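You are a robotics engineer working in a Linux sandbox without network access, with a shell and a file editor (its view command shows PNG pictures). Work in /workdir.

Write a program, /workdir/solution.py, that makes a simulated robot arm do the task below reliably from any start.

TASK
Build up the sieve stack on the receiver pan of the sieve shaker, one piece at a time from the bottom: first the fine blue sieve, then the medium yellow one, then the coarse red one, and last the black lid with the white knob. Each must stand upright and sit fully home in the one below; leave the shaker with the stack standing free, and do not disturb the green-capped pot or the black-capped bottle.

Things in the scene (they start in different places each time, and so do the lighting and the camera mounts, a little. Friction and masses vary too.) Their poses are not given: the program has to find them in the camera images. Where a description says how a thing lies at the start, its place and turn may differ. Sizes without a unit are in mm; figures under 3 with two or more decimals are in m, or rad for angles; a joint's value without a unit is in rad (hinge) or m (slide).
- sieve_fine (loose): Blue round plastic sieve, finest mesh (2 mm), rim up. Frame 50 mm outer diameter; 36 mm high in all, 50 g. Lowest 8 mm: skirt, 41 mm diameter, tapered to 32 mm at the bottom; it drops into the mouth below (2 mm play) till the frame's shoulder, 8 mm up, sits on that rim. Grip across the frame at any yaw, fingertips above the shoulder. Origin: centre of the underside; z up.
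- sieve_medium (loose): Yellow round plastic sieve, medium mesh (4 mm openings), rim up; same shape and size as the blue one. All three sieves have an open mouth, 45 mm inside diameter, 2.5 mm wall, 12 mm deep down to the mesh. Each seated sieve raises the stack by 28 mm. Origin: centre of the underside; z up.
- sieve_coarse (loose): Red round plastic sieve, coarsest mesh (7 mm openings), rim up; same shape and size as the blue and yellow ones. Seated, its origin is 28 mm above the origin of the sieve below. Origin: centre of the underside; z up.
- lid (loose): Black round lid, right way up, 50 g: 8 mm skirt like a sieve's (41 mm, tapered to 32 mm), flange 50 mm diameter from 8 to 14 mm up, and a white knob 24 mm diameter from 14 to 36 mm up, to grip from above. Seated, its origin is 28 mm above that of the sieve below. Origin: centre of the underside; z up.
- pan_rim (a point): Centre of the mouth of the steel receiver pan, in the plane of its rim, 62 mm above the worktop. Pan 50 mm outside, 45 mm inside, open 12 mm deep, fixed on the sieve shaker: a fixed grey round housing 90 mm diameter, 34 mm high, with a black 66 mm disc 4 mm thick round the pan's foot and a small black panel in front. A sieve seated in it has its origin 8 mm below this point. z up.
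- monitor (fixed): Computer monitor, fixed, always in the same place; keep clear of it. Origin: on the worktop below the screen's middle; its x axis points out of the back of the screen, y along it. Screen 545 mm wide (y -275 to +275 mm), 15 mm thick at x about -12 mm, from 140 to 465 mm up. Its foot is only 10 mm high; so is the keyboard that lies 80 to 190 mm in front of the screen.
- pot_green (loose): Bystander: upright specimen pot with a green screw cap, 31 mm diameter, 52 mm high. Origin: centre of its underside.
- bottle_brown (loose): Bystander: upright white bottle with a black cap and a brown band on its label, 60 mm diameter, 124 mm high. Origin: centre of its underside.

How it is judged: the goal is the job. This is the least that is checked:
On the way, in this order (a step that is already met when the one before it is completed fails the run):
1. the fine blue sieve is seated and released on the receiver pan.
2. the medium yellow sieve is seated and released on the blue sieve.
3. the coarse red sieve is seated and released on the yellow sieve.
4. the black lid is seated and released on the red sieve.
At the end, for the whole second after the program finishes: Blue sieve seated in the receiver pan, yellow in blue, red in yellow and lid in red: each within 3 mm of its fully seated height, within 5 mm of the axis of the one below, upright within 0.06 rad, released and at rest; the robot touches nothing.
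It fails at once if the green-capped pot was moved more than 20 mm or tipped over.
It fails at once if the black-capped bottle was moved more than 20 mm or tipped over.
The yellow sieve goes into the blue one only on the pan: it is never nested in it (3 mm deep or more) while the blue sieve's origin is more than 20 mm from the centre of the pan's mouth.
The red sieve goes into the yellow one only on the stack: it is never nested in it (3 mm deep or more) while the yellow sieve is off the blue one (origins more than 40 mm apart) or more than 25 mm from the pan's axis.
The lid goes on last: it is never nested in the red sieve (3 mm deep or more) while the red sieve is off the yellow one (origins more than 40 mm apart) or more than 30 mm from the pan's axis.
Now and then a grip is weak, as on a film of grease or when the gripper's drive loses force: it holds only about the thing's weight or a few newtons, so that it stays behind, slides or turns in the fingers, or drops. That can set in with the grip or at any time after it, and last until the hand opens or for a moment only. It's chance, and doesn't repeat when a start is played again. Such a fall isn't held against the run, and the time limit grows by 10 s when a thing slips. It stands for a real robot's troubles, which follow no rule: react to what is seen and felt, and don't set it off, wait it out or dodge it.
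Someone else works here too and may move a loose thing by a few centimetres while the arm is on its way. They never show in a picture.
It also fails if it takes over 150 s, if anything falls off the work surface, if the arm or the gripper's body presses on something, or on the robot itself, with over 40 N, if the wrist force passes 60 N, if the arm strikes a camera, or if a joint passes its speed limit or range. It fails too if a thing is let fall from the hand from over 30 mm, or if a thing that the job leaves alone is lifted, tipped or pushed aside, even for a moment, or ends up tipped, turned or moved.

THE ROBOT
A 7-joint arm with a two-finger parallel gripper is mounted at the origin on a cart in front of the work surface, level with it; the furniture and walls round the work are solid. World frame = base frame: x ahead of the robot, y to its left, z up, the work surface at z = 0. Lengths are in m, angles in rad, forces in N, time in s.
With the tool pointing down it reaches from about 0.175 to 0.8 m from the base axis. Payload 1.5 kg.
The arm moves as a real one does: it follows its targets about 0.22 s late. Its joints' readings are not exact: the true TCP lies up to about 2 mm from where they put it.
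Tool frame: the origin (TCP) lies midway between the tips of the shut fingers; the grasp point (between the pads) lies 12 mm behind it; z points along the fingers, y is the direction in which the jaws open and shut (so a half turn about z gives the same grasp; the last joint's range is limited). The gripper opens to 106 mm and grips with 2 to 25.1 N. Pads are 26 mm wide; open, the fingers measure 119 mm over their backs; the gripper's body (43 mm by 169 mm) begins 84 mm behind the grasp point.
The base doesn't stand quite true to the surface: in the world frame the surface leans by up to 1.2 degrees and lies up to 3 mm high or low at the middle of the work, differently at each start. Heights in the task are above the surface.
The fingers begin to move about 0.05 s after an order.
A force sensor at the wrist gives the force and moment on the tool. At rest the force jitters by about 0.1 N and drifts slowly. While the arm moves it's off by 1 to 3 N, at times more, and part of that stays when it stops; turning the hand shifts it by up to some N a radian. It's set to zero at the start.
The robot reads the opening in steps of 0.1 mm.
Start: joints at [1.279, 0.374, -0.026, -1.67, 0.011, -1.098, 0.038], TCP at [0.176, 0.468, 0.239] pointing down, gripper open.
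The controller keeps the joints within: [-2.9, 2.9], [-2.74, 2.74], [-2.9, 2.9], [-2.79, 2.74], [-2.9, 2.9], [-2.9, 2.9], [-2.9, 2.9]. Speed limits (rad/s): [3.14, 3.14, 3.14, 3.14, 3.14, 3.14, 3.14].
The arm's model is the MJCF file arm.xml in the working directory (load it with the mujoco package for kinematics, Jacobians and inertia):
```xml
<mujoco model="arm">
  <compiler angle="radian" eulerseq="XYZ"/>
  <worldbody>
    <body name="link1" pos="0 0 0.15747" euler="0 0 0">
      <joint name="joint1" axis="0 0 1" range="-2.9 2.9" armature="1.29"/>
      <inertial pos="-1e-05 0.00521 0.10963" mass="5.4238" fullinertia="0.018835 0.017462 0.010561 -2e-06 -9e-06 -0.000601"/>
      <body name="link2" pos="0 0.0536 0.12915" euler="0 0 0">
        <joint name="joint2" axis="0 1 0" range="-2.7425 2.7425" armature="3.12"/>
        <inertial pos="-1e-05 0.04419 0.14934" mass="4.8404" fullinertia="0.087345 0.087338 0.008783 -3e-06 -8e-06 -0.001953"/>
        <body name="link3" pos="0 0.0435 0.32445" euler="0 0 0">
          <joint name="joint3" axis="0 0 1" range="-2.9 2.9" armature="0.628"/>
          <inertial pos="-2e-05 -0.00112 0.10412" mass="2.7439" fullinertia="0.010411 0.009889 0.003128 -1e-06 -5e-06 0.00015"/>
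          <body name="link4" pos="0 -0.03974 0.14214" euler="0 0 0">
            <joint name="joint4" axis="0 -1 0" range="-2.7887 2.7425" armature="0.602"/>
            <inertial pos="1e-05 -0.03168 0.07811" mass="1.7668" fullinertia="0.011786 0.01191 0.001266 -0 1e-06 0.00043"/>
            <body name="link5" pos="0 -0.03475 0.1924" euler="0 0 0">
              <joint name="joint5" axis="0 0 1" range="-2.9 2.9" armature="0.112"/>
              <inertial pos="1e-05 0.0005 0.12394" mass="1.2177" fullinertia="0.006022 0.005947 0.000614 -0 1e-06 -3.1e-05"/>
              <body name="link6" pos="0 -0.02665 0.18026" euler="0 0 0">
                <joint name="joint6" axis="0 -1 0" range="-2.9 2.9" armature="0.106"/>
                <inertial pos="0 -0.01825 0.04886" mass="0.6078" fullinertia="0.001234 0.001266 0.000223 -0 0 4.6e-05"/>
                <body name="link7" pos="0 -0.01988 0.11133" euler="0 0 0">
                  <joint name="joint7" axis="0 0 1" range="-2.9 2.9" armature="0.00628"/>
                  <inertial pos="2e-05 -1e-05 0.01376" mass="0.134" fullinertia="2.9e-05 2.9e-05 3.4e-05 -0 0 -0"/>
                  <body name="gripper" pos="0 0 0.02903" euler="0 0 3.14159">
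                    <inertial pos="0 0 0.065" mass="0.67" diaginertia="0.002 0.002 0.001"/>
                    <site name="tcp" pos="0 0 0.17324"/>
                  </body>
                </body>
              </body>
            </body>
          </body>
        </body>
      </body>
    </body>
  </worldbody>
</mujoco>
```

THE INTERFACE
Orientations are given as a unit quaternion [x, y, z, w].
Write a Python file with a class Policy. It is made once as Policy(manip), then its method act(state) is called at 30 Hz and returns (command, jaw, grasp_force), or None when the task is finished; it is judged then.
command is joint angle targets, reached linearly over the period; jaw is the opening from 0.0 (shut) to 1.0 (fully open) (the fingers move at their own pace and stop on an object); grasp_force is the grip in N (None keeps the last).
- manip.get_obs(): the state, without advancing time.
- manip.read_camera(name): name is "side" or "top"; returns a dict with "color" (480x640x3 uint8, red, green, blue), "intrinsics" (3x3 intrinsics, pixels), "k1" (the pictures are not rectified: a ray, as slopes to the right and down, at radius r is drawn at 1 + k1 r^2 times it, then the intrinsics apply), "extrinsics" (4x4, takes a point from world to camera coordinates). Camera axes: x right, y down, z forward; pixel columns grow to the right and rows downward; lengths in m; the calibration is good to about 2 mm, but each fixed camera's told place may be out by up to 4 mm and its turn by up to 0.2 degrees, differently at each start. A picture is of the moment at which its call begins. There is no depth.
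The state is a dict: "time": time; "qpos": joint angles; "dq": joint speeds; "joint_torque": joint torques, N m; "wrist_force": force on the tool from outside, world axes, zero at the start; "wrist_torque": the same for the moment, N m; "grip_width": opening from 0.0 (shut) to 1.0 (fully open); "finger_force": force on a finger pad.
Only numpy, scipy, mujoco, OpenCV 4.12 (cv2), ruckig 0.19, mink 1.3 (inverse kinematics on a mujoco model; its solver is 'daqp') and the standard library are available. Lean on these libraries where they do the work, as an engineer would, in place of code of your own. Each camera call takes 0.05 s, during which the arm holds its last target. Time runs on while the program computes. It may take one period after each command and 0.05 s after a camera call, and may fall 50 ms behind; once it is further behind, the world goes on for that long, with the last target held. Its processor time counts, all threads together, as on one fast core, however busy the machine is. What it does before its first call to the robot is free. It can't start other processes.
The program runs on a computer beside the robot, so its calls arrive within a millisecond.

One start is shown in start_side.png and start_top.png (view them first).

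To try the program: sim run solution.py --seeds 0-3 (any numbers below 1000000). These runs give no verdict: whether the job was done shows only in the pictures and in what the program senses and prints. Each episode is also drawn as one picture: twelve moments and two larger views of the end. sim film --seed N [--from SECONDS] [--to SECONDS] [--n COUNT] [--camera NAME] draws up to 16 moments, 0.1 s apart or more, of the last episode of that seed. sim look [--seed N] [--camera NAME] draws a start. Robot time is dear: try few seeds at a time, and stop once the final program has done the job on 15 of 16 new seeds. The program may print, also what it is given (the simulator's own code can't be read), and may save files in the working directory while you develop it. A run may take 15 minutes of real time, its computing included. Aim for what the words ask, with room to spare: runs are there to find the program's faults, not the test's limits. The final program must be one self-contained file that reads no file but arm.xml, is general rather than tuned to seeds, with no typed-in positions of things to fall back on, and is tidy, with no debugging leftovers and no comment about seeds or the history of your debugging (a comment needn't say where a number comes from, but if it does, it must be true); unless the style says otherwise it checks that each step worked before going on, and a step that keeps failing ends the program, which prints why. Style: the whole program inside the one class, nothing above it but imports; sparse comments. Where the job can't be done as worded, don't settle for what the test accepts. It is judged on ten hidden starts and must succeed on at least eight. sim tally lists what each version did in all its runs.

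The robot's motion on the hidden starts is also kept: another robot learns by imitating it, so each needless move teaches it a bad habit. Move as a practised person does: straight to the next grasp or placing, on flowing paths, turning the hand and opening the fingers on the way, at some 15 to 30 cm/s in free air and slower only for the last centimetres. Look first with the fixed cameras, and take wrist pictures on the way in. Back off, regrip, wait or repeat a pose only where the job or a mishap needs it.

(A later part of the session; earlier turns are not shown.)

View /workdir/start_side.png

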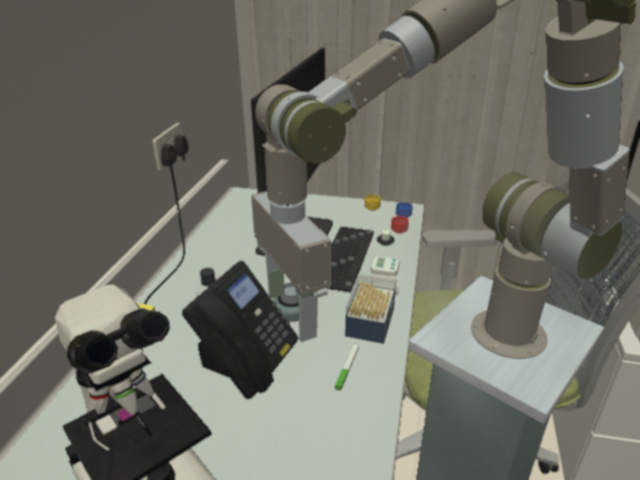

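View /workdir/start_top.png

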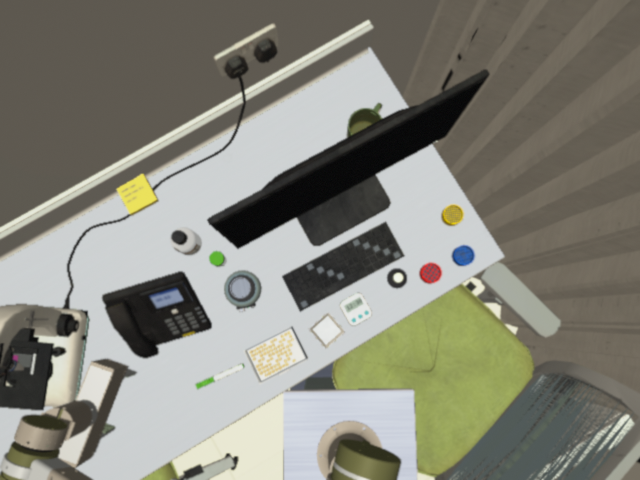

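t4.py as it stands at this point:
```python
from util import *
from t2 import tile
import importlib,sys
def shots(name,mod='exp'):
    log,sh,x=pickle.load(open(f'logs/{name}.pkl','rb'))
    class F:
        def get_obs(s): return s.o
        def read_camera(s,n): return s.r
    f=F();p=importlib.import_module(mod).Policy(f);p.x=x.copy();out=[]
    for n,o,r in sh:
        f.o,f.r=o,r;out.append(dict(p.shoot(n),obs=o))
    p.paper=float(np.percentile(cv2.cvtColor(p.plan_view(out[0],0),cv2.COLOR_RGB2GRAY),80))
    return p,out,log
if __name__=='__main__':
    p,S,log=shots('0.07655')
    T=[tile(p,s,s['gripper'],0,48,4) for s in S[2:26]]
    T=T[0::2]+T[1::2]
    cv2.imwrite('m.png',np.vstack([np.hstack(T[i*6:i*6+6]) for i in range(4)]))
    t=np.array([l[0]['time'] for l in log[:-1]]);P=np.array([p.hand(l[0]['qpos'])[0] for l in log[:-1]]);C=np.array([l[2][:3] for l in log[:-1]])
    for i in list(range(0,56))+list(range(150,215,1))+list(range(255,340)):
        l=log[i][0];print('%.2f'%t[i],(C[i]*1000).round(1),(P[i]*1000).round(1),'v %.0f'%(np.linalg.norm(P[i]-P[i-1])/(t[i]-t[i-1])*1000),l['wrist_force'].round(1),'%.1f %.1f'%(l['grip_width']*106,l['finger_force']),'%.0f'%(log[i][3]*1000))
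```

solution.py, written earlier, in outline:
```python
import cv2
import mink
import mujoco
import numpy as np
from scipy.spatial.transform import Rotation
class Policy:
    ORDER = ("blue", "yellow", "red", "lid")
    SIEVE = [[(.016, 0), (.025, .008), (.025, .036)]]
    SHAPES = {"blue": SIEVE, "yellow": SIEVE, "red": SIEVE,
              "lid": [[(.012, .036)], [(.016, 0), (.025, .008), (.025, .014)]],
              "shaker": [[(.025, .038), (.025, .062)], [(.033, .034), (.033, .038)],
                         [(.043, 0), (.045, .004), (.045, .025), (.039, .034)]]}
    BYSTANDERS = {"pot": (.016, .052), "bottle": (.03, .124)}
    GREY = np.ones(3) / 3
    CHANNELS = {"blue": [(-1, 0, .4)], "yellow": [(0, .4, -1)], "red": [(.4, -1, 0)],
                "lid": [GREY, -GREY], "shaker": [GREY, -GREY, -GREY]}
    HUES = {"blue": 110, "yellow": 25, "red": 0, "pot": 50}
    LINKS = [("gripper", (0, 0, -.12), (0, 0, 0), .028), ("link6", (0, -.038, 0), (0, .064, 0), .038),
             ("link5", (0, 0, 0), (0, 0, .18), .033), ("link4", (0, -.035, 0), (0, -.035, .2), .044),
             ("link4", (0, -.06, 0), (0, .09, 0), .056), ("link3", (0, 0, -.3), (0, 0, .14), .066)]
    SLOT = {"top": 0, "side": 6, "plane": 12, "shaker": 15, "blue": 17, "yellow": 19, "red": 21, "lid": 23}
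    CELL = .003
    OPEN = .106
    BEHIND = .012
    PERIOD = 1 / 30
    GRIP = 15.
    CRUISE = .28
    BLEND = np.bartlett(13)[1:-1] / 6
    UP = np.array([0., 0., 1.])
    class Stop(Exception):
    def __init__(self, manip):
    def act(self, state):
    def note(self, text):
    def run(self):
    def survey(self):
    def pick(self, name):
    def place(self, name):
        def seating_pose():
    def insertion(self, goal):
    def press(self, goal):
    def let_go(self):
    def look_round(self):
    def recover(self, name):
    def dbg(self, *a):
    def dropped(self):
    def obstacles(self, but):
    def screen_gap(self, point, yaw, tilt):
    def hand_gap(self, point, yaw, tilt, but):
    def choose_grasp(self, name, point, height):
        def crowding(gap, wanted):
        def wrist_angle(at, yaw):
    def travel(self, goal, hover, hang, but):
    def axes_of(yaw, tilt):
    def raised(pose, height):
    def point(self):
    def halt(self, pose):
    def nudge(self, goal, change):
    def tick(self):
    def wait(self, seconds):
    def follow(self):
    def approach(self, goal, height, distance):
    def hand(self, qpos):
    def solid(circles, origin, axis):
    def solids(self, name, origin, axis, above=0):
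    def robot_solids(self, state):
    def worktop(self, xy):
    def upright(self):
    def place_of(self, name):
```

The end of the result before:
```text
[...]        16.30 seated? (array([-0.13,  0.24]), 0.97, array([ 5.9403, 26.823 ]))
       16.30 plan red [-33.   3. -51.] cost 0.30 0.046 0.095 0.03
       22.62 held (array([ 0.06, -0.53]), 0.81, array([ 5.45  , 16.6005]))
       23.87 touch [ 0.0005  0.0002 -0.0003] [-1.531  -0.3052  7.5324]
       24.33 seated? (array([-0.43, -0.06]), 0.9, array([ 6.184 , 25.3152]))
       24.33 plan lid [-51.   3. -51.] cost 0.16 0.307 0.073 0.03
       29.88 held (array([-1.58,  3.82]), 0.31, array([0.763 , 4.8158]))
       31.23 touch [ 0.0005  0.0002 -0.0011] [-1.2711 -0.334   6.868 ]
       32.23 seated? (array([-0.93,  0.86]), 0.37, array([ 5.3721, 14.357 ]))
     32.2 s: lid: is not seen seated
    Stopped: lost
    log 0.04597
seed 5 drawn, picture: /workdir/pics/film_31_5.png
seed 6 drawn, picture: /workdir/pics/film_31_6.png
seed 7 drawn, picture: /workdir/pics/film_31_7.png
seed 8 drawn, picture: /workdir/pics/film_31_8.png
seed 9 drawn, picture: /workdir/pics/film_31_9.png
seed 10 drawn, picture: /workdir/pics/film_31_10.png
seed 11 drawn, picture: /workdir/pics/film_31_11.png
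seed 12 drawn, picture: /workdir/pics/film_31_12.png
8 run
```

```bash
cd /workdir; cat > t8.py <<'E'
from t4 import *
import solution
solution.Policy.dbg=lambda *a:None
T=[]
for nm,ts in(('0.04658',(2.9,3.3,4.27,5.68,7.53,10.78)),('0.04854',(6.78,14.78,22.52,30.05,32.37,36.5)),('0.04597',(22.62,24.33,29.88,32.23,33,36.5))):
    p,S,log=shots(nm,'solution')
    for t in ts:
        s=min([s for s in S if s['name']=='side'],key=lambda s:abs(s['obs']['time']-t))
        sol=s['gripper'][1:]+p.solids('shaker',p.place_of('shaker'),p.upright())
        c=p.project(s,s['hand'][0] if t<31 else p.seat(3));w=32;f=6;x,y=(c-w).astype(int)
        im=cv2.resize(s['color'][y:y+2*w,x:x+2*w,::-1],None,fx=f,fy=f,interpolation=cv2.INTER_CUBIC)
        for q in p.outline(s,sol,2)[0]: cv2.circle(im,tuple(np.round((q-[x,y]+.5)*f-.5).astype(int).tolist()),1,(255,0,255),-1)
        T.append(im)
cv2.imwrite('m.png',np.vstack([np.hstack(T[i*6:i*6+6]) for i in range(3)]))
E
python t8.py
cat > replay.py <<'E'
import sys,pickle,numpy as np,importlib
np.set_printoptions(precision=4,suppress=True,legacy='1.25',linewidth=200)
P=importlib.import_module('solution').Policy
log,sh,x=pickle.load(open(f'logs/{sys.argv[1]}.pkl','rb'))
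class F:
    i=0
    def get_obs(s): return sh[s.i][1]
    def read_camera(s,n): s.i+=1;assert sh[s.i-1][0]==n;return sh[s.i-1][2]
class Q(P):
    def fuse(s,shot,point,fit,name=None):
        r=P.fuse(s,shot,point,fit,name);print('  %.2f'%s.state['time'],shot['name'],name,fit[0].round(2),round(fit[2],2),np.linalg.eigvalsh(fit[1]).round(),r,s.place_of('blue'),s.place_of('shaker'));return r
p=Q(F())
for l in log:
    if l[0]['time']>float(sys.argv[2]) or p.act(l[0]) is None: break
E
python replay.py 0.04658 14
```

View /workdir/m.png

```text
  0.00 top None [-0.37  0.82] 0.79 [23. 45.] True [0. 0. 0.] [0. 0. 0.]
  0.00 side None [-1.61 -0.34] 0.71 [40. 75.] True [0. 0. 0.] [0. 0. 0.]
  0.00 top shaker [ 0.2  -1.52] 0.76 [60. 81.] True [0. 0. 0.] [ 0.5779 -0.2235  0.    ]
  0.00 top blue [-0.02  0.34] 1.0 [26. 27.] True [ 0.4021 -0.163   0.    ] [ 0.5779 -0.2235  0.    ]
  0.00 top yellow [ 0.72 -0.56] 1.0 [25. 28.] True [ 0.4021 -0.163   0.    ] [ 0.5779 -0.2235  0.    ]
  0.00 top red [-0.57 -0.46] 1.0 [26. 26.] True [ 0.4021 -0.163   0.    ] [ 0.5779 -0.2235  0.    ]
  0.00 top lid [-0.7 -0.1] 1.0 [31. 32.] True [ 0.4021 -0.163   0.    ] [ 0.5779 -0.2235  0.    ]
  0.00 side shaker [ 1.47 -0.55] 0.77 [30. 45.] True [ 0.4007 -0.1639  0.0013] [ 0.576  -0.2248  0.0018]
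  0.00 side blue [ 0.13 -0.23] 1.0 [25. 26.] True [ 0.4006 -0.164   0.0018] [ 0.5761 -0.2249  0.0018]
  0.00 side yellow [0.11 0.28] 1.0 [21. 23.] True [ 0.4007 -0.1642  0.0015] [ 0.5762 -0.2251  0.0014]
  0.00 side lid [-0.03  0.36] 0.92 [ 8. 19.] True [ 0.4008 -0.1643  0.0013] [ 0.5763 -0.2252  0.0011]
   0.00 plan blue [-39.   0. -45.] cost 0.06 0.047 0.178 0.053
  2.52 top None [-2.01  0.46] 0.69 [ 9. 11.] True [ 0.4022 -0.1685 -0.0006] [ 0.5787 -0.2299 -0.001 ]
  2.52 top blue [-0.08  0.04] 1.0 [25. 26.] True [ 0.4021 -0.1684 -0.0006] [ 0.5787 -0.2299 -0.001 ]
  2.52 side None [ 0.24 -0.67] 0.82 [22. 56.] True [ 0.4023 -0.1684 -0.0021] [ 0.5791 -0.2301 -0.0028]
  2.52 side blue [ 0.01 -0.06] 1.0 [11. 14.] True [ 0.4023 -0.1684 -0.002 ] [ 0.5791 -0.2301 -0.0029]
  3.22 side None [ 0.21 -0.07] 0.8 [19. 44.] True [ 0.4025 -0.1683 -0.0021] [ 0.5792 -0.23   -0.003 ]
  3.22 side blue [-0.13 -0.05] 1.0 [16. 22.] True [ 0.4025 -0.1683 -0.0021] [ 0.5792 -0.23   -0.003 ]
  4.27 side None [ 0.14 -0.05] 0.78 [22. 42.] True [ 0.4027 -0.1683 -0.0022] [ 0.5793 -0.2299 -0.0031]
  4.27 side blue [-0.99 -1.62] 1.0 [ 9. 13.] False [ 0.4027 -0.1683 -0.0022] [ 0.5793 -0.2299 -0.0031]
  4.27 side blue [-0.05 -0.06] 1.0 [ 8. 12.] True [ 0.4101 -0.1736 -0.0022] [ 0.5793 -0.2299 -0.0031]
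   4.27 search found blue [ 0.0073 -0.0052 -0.0001] 1.0
  5.68 side None [0.27 0.01] 0.76 [10. 31.] True [ 0.4102 -0.1735 -0.0023] [ 0.5794 -0.2298 -0.0031]
  5.68 side shaker [0.07 0.06] 0.81 [29. 47.] True [ 0.4102 -0.1735 -0.0022] [ 0.5794 -0.2299 -0.0032]
   5.68 held (array([-0.2 , -0.34]), 1.0, array([ 6.9476, 13.4568]))
   7.07 touch [ 0.0005 -0.0003 -0.0013] [-0.8045  0.8277  5.5098]
  7.53 side None [0.13 0.16] 0.75 [ 9. 32.] True [ 0.4102 -0.1734 -0.0022] [ 0.5794 -0.2298 -0.0031]
  7.53 side yellow [-0.05 -0.02] 1.0 [21. 22.] True [ 0.4102 -0.1734 -0.0022] [ 0.5794 -0.2298 -0.0031]
  7.53 side red [-0.16  0.05] 1.0 [28. 30.] True [ 0.4102 -0.1735 -0.0022] [ 0.5794 -0.2298 -0.0031]
  7.53 side lid [-0.02  0.15] 0.89 [ 8. 19.] True [ 0.4103 -0.1736 -0.0022] [ 0.5795 -0.2299 -0.0032]
   7.53 seated? (array([-0.23,  0.14]), 1.0, array([6.3952, 8.9197]))
  7.5 s: blue is seated
   7.53 plan yellow [-45.   0. -51.] cost 0.01 0.019 0.162 0.052
  8.52 side None [0.23 0.02] 0.83 [15. 37.] True [ 0.4103 -0.1735 -0.0022] [ 0.5795 -0.2298 -0.0031]
  8.52 side yellow [-0.08  0.07] 1.0 [15. 20.] True [ 0.4103 -0.1735 -0.0022] [ 0.5795 -0.2298 -0.0032]
  9.50 side None [ 0.19 -0.12] 0.79 [16. 37.] True [ 0.4104 -0.1735 -0.0023] [ 0.5796 -0.2298 -0.0032]
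  9.50 side yellow [-0.36 -1.54] 1.0 [ 7. 11.] True [ 0.409  -0.1714 -0.0006] [ 0.578  -0.2278 -0.0015]
  10.78 side None [ 0.12 -0.06] 0.8 [11. 31.] True [ 0.409  -0.1714 -0.0006] [ 0.578  -0.2278 -0.0015]
  10.78 side shaker [0.05 0.09] 0.86 [28. 46.] True [ 0.409  -0.1713 -0.0006] [ 0.5779 -0.2278 -0.0016]
   10.78 held (array([-0.08, -1.12]), 1.0, array([ 5.8583, 18.5532]))
   12.10 touch [-0.0004  0.001   0.0021] [-3.0824  2.7843  6.2659]
  12.57 side None [ 0.17 -0.14] 0.75 [11. 28.] True [ 0.409  -0.1713 -0.0007] [ 0.578  -0.2277 -0.0017]
  12.57 side red [-0.03 -0.01] 1.0 [28. 30.] True [ 0.409  -0.1713 -0.0006] [ 0.578  -0.2278 -0.0017]
  12.57 side lid [-0.05  0.22] 0.92 [ 7. 19.] True [ 0.409  -0.1714 -0.0007] [ 0.578  -0.2277 -0.0017]
   12.57 seated? (array([-0.15, -0.62]), 1.0, array([ 4.9371, 19.1735]))
 12.6 s: yellow is seated
   12.57 plan red [-51.   0. -51.] cost 0.00 0.084 0.058 0.052
```

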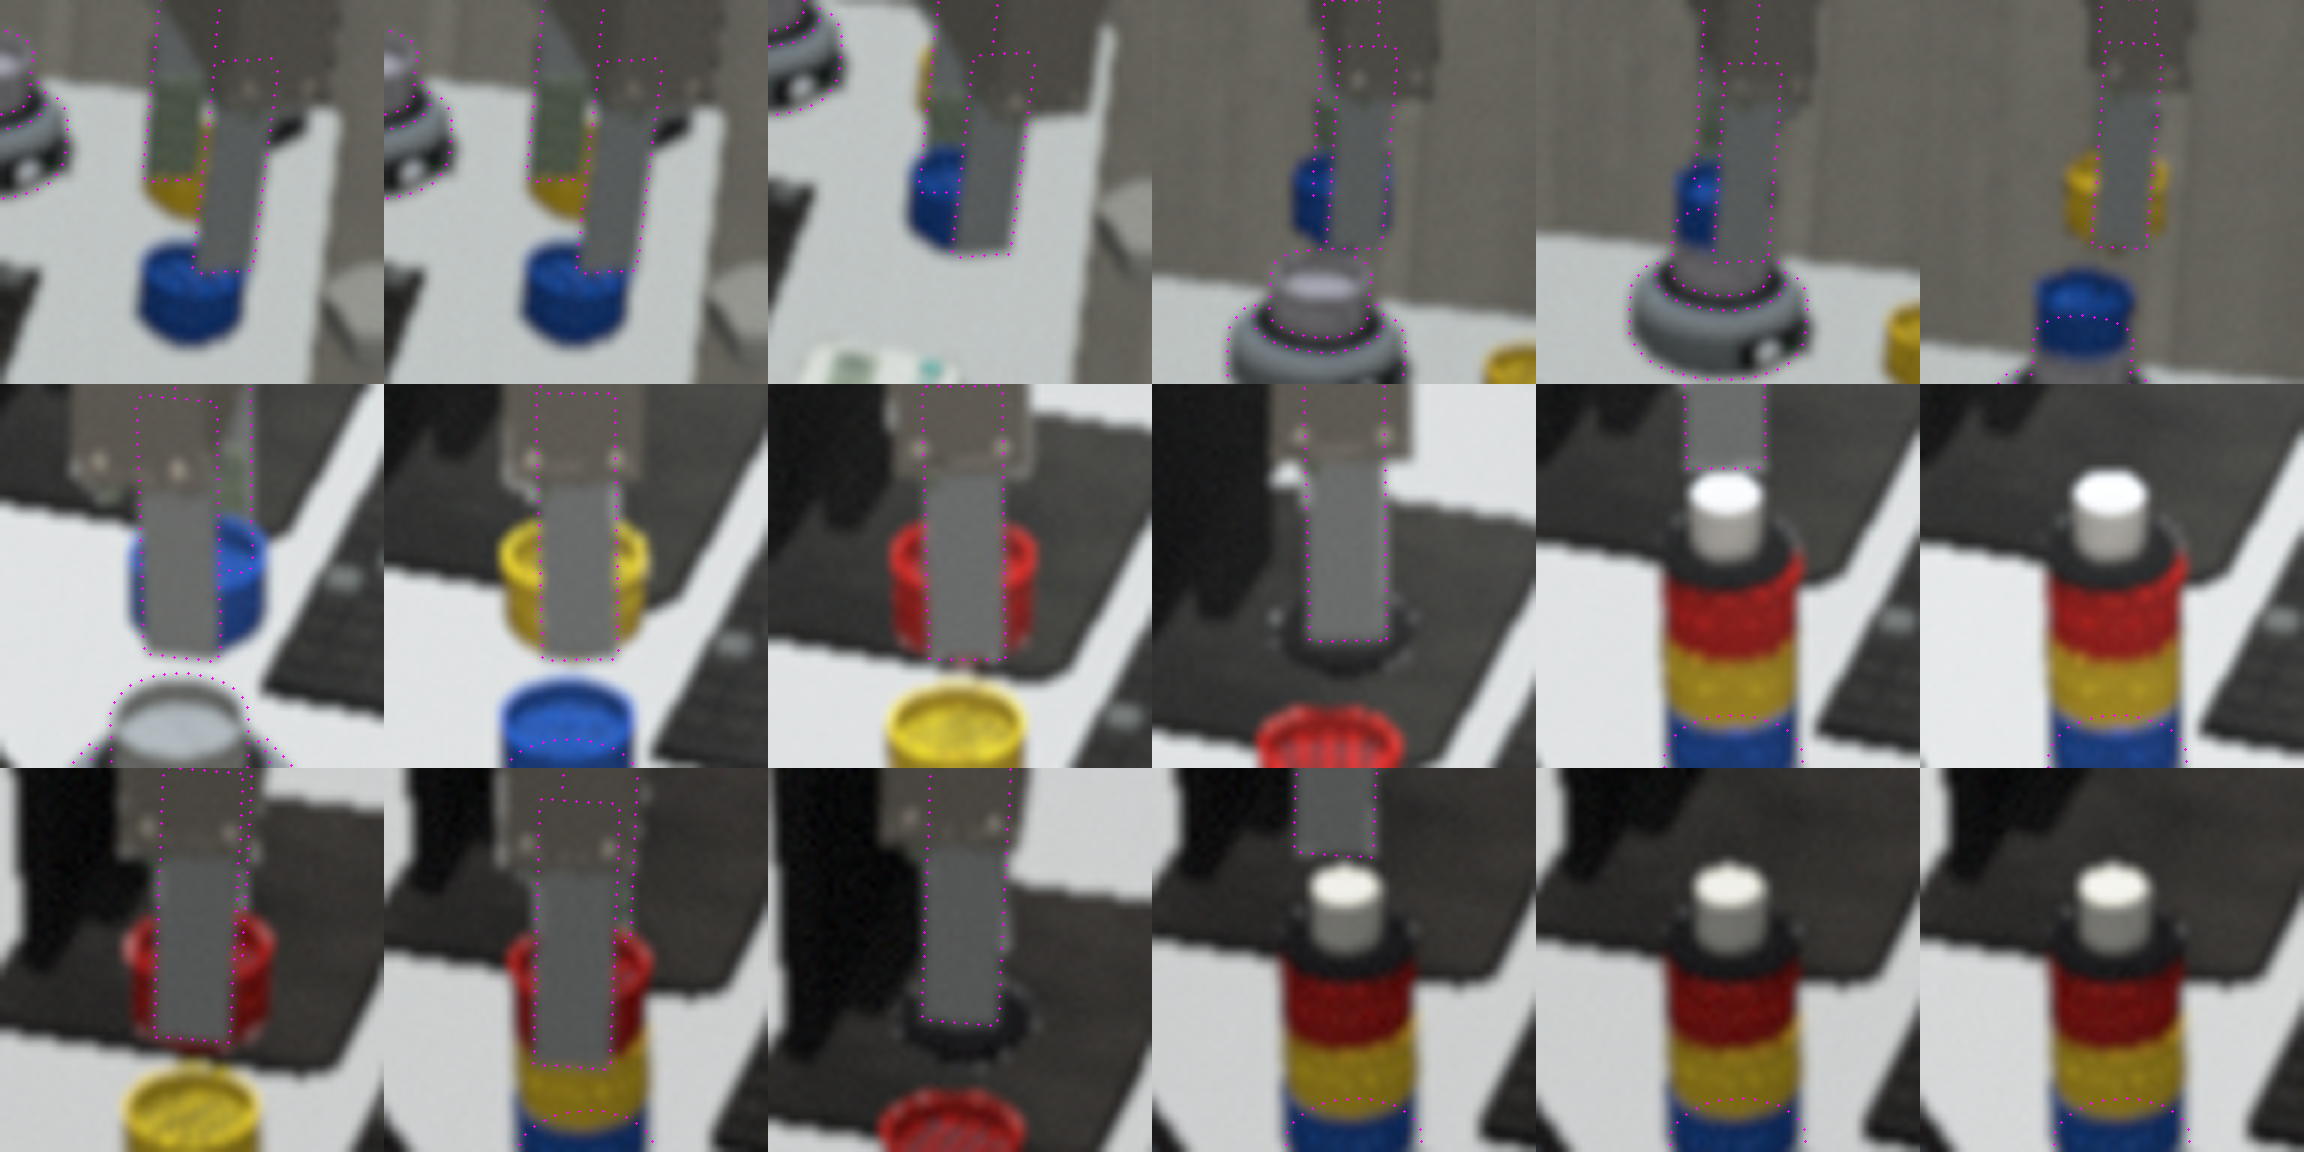

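```bash
cd /workdir; cat > t7.py <<'E'
from t4 import *
import solution,glob,os
solution.Policy.dbg=lambda *a:None
names=[os.path.basename(f)[:-4] for f in sorted(glob.glob('logs/*.pkl'))]
data=[shots(n,'solution') for n in names]
Rr=np.array([1.,0,0])
for n,(p,S,log) in zip(names,data):
    for s in [s for s in S if s['name']=='top'][:3]:
        g=s['gripper'];o=n+' %5.1f '%s['obs']['time']
        for sol,ch in((g,None),([g[0][::2]]+g,[Rr,-Rr,-Rr,-Rr]),([g[0][::2]]+g,[Rr,-p.GREY,-p.GREY,-p.GREY])):
            f=p.match(s,sol,ch,p.cover(s,s['links']),5,2.)
            o+=' | '+('%5.2f %5.2f q%.2f i%3.0f'%(*f[0],f[2],np.linalg.eigvalsh(f[1])[0]) if f else ' '*22)
        print(o)
T=[]
for n,(p,S,log) in list(zip(names,data))[:12]:
    s=[s for s in S if s['name']=='top'][1];T.append(tile(p,s,[s['gripper'][0][::2]]+s['gripper'],0,50,4))
cv2.imwrite('m.png',np.vstack([np.hstack(T[i*4:i*4+4]) for i in range(3)]))
E
python t7.py
```

View /workdir/m.png

```text
0.04597   0.0  | -0.18  0.07 q0.76 i 26 | -0.38  0.08 q0.80 i 36 | -0.37  0.08 q0.81 i 36
0.04597   3.0  |                        |                        |                       
0.04597  33.4  | -0.01  0.26 q0.74 i  9 | -0.35 -0.01 q0.76 i  9 | -0.35 -0.01 q0.76 i  9
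0.04658   0.0  |  0.45  0.07 q0.79 i 24 |  0.18  0.03 q0.77 i 36 |  0.19  0.03 q0.77 i 36
0.04658   2.5  | -1.21  0.24 q0.69 i  9 | -1.06  0.24 q0.58 i  7 | -1.06  0.24 q0.58 i  7
0.04854   0.0  |  0.49  0.22 q0.82 i 25 |  0.21  0.21 q0.82 i 38 |  0.09  0.17 q0.80 i 39
0.04854   2.6  | -1.47 -0.14 q0.63 i  7 |  1.12 -0.48 q0.60 i  7 |  1.12 -0.48 q0.60 i  7
0.04854  33.5  |  0.72 -0.48 q0.65 i 10 |  0.39 -0.50 q0.79 i 11 |  0.39 -0.50 q0.78 i 12
0.05863   0.0  | -0.06  0.09 q0.83 i 26 | -0.17  0.07 q0.80 i 37 | -0.16  0.07 q0.80 i 37
0.05863   3.1  |  0.15 -0.26 q0.76 i 10 |  0.29 -0.25 q0.54 i  9 |  0.31 -0.21 q0.64 i 13
0.06341   0.0  | -0.16  0.17 q0.84 i 28 | -0.30  0.13 q0.84 i 38 | -0.30  0.12 q0.84 i 38
0.06341   2.8  |                        |                        |                       
0.06791   0.0  |  0.18  0.96 q0.83 i 25 |  0.10  0.95 q0.79 i 36 |  0.10  0.95 q0.79 i 36
0.06791   1.4  | -0.26  0.37 q1.00 i 12 | -0.35  0.32 q0.78 i 23 | -0.34  0.32 q0.78 i 23
0.06791   4.1  |  0.30 -0.13 q0.89 i  9 |  0.82  0.71 q0.72 i 11 |  0.81  0.70 q0.72 i 11
0.06810   0.0  | -0.32  0.12 q0.74 i 25 | -0.44  0.13 q0.79 i 37 | -0.43  0.13 q0.79 i 37
0.06810   2.7  |  0.23 -0.28 q0.52 i  1 | -1.78 -0.71 q0.52 i  6 | -1.74 -0.70 q0.52 i  6
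0.07290   0.0  | -0.22  0.09 q0.75 i 25 | -0.40  0.11 q0.81 i 37 | -0.38  0.11 q0.82 i 37
0.07290   3.2  |                        |                        |                       
0.07372   0.0  | -0.25  0.28 q0.83 i 26 | -0.56  0.27 q0.81 i 37 | -0.56  0.27 q0.81 i 37
0.07372   3.2  |                        |                        |                       
0.07428   0.0  | -0.28  0.06 q0.75 i 25 | -0.49  0.04 q0.80 i 37 | -0.48  0.04 q0.80 i 37
0.07428   2.9  |  0.12 -0.12 q0.83 i 11 |  0.19  0.06 q0.80 i 11 |  0.19  0.05 q0.80 i 11
0.07552   0.0  | -0.40  0.14 q0.77 i 24 | -0.60  0.13 q0.80 i 36 | -0.59  0.13 q0.81 i 36
0.07552   2.5  | -1.88 -1.06 q0.55 i  6 | -1.37 -0.69 q0.56 i  7 | -1.37 -0.69 q0.56 i  7
0.07655   0.0  | -0.38  0.20 q0.78 i 26 | -0.61  0.18 q0.79 i 37 | -0.60  0.18 q0.78 i 37
0.07655   1.4  | -0.39 -0.15 q0.85 i 13 | -0.58 -0.20 q0.78 i 24 | -0.57 -0.20 q0.79 i 24
0.07655   4.3  |  0.26 -0.10 q0.74 i  6 |  0.71  0.76 q0.92 i  5 |  0.57  0.57 q0.88 i  6
0.08063   0.0  | -0.28  0.17 q0.81 i 27 | -0.49  0.20 q0.85 i 39 | -0.48  0.19 q0.85 i 39
0.08063   2.8  |                        |                        |
```

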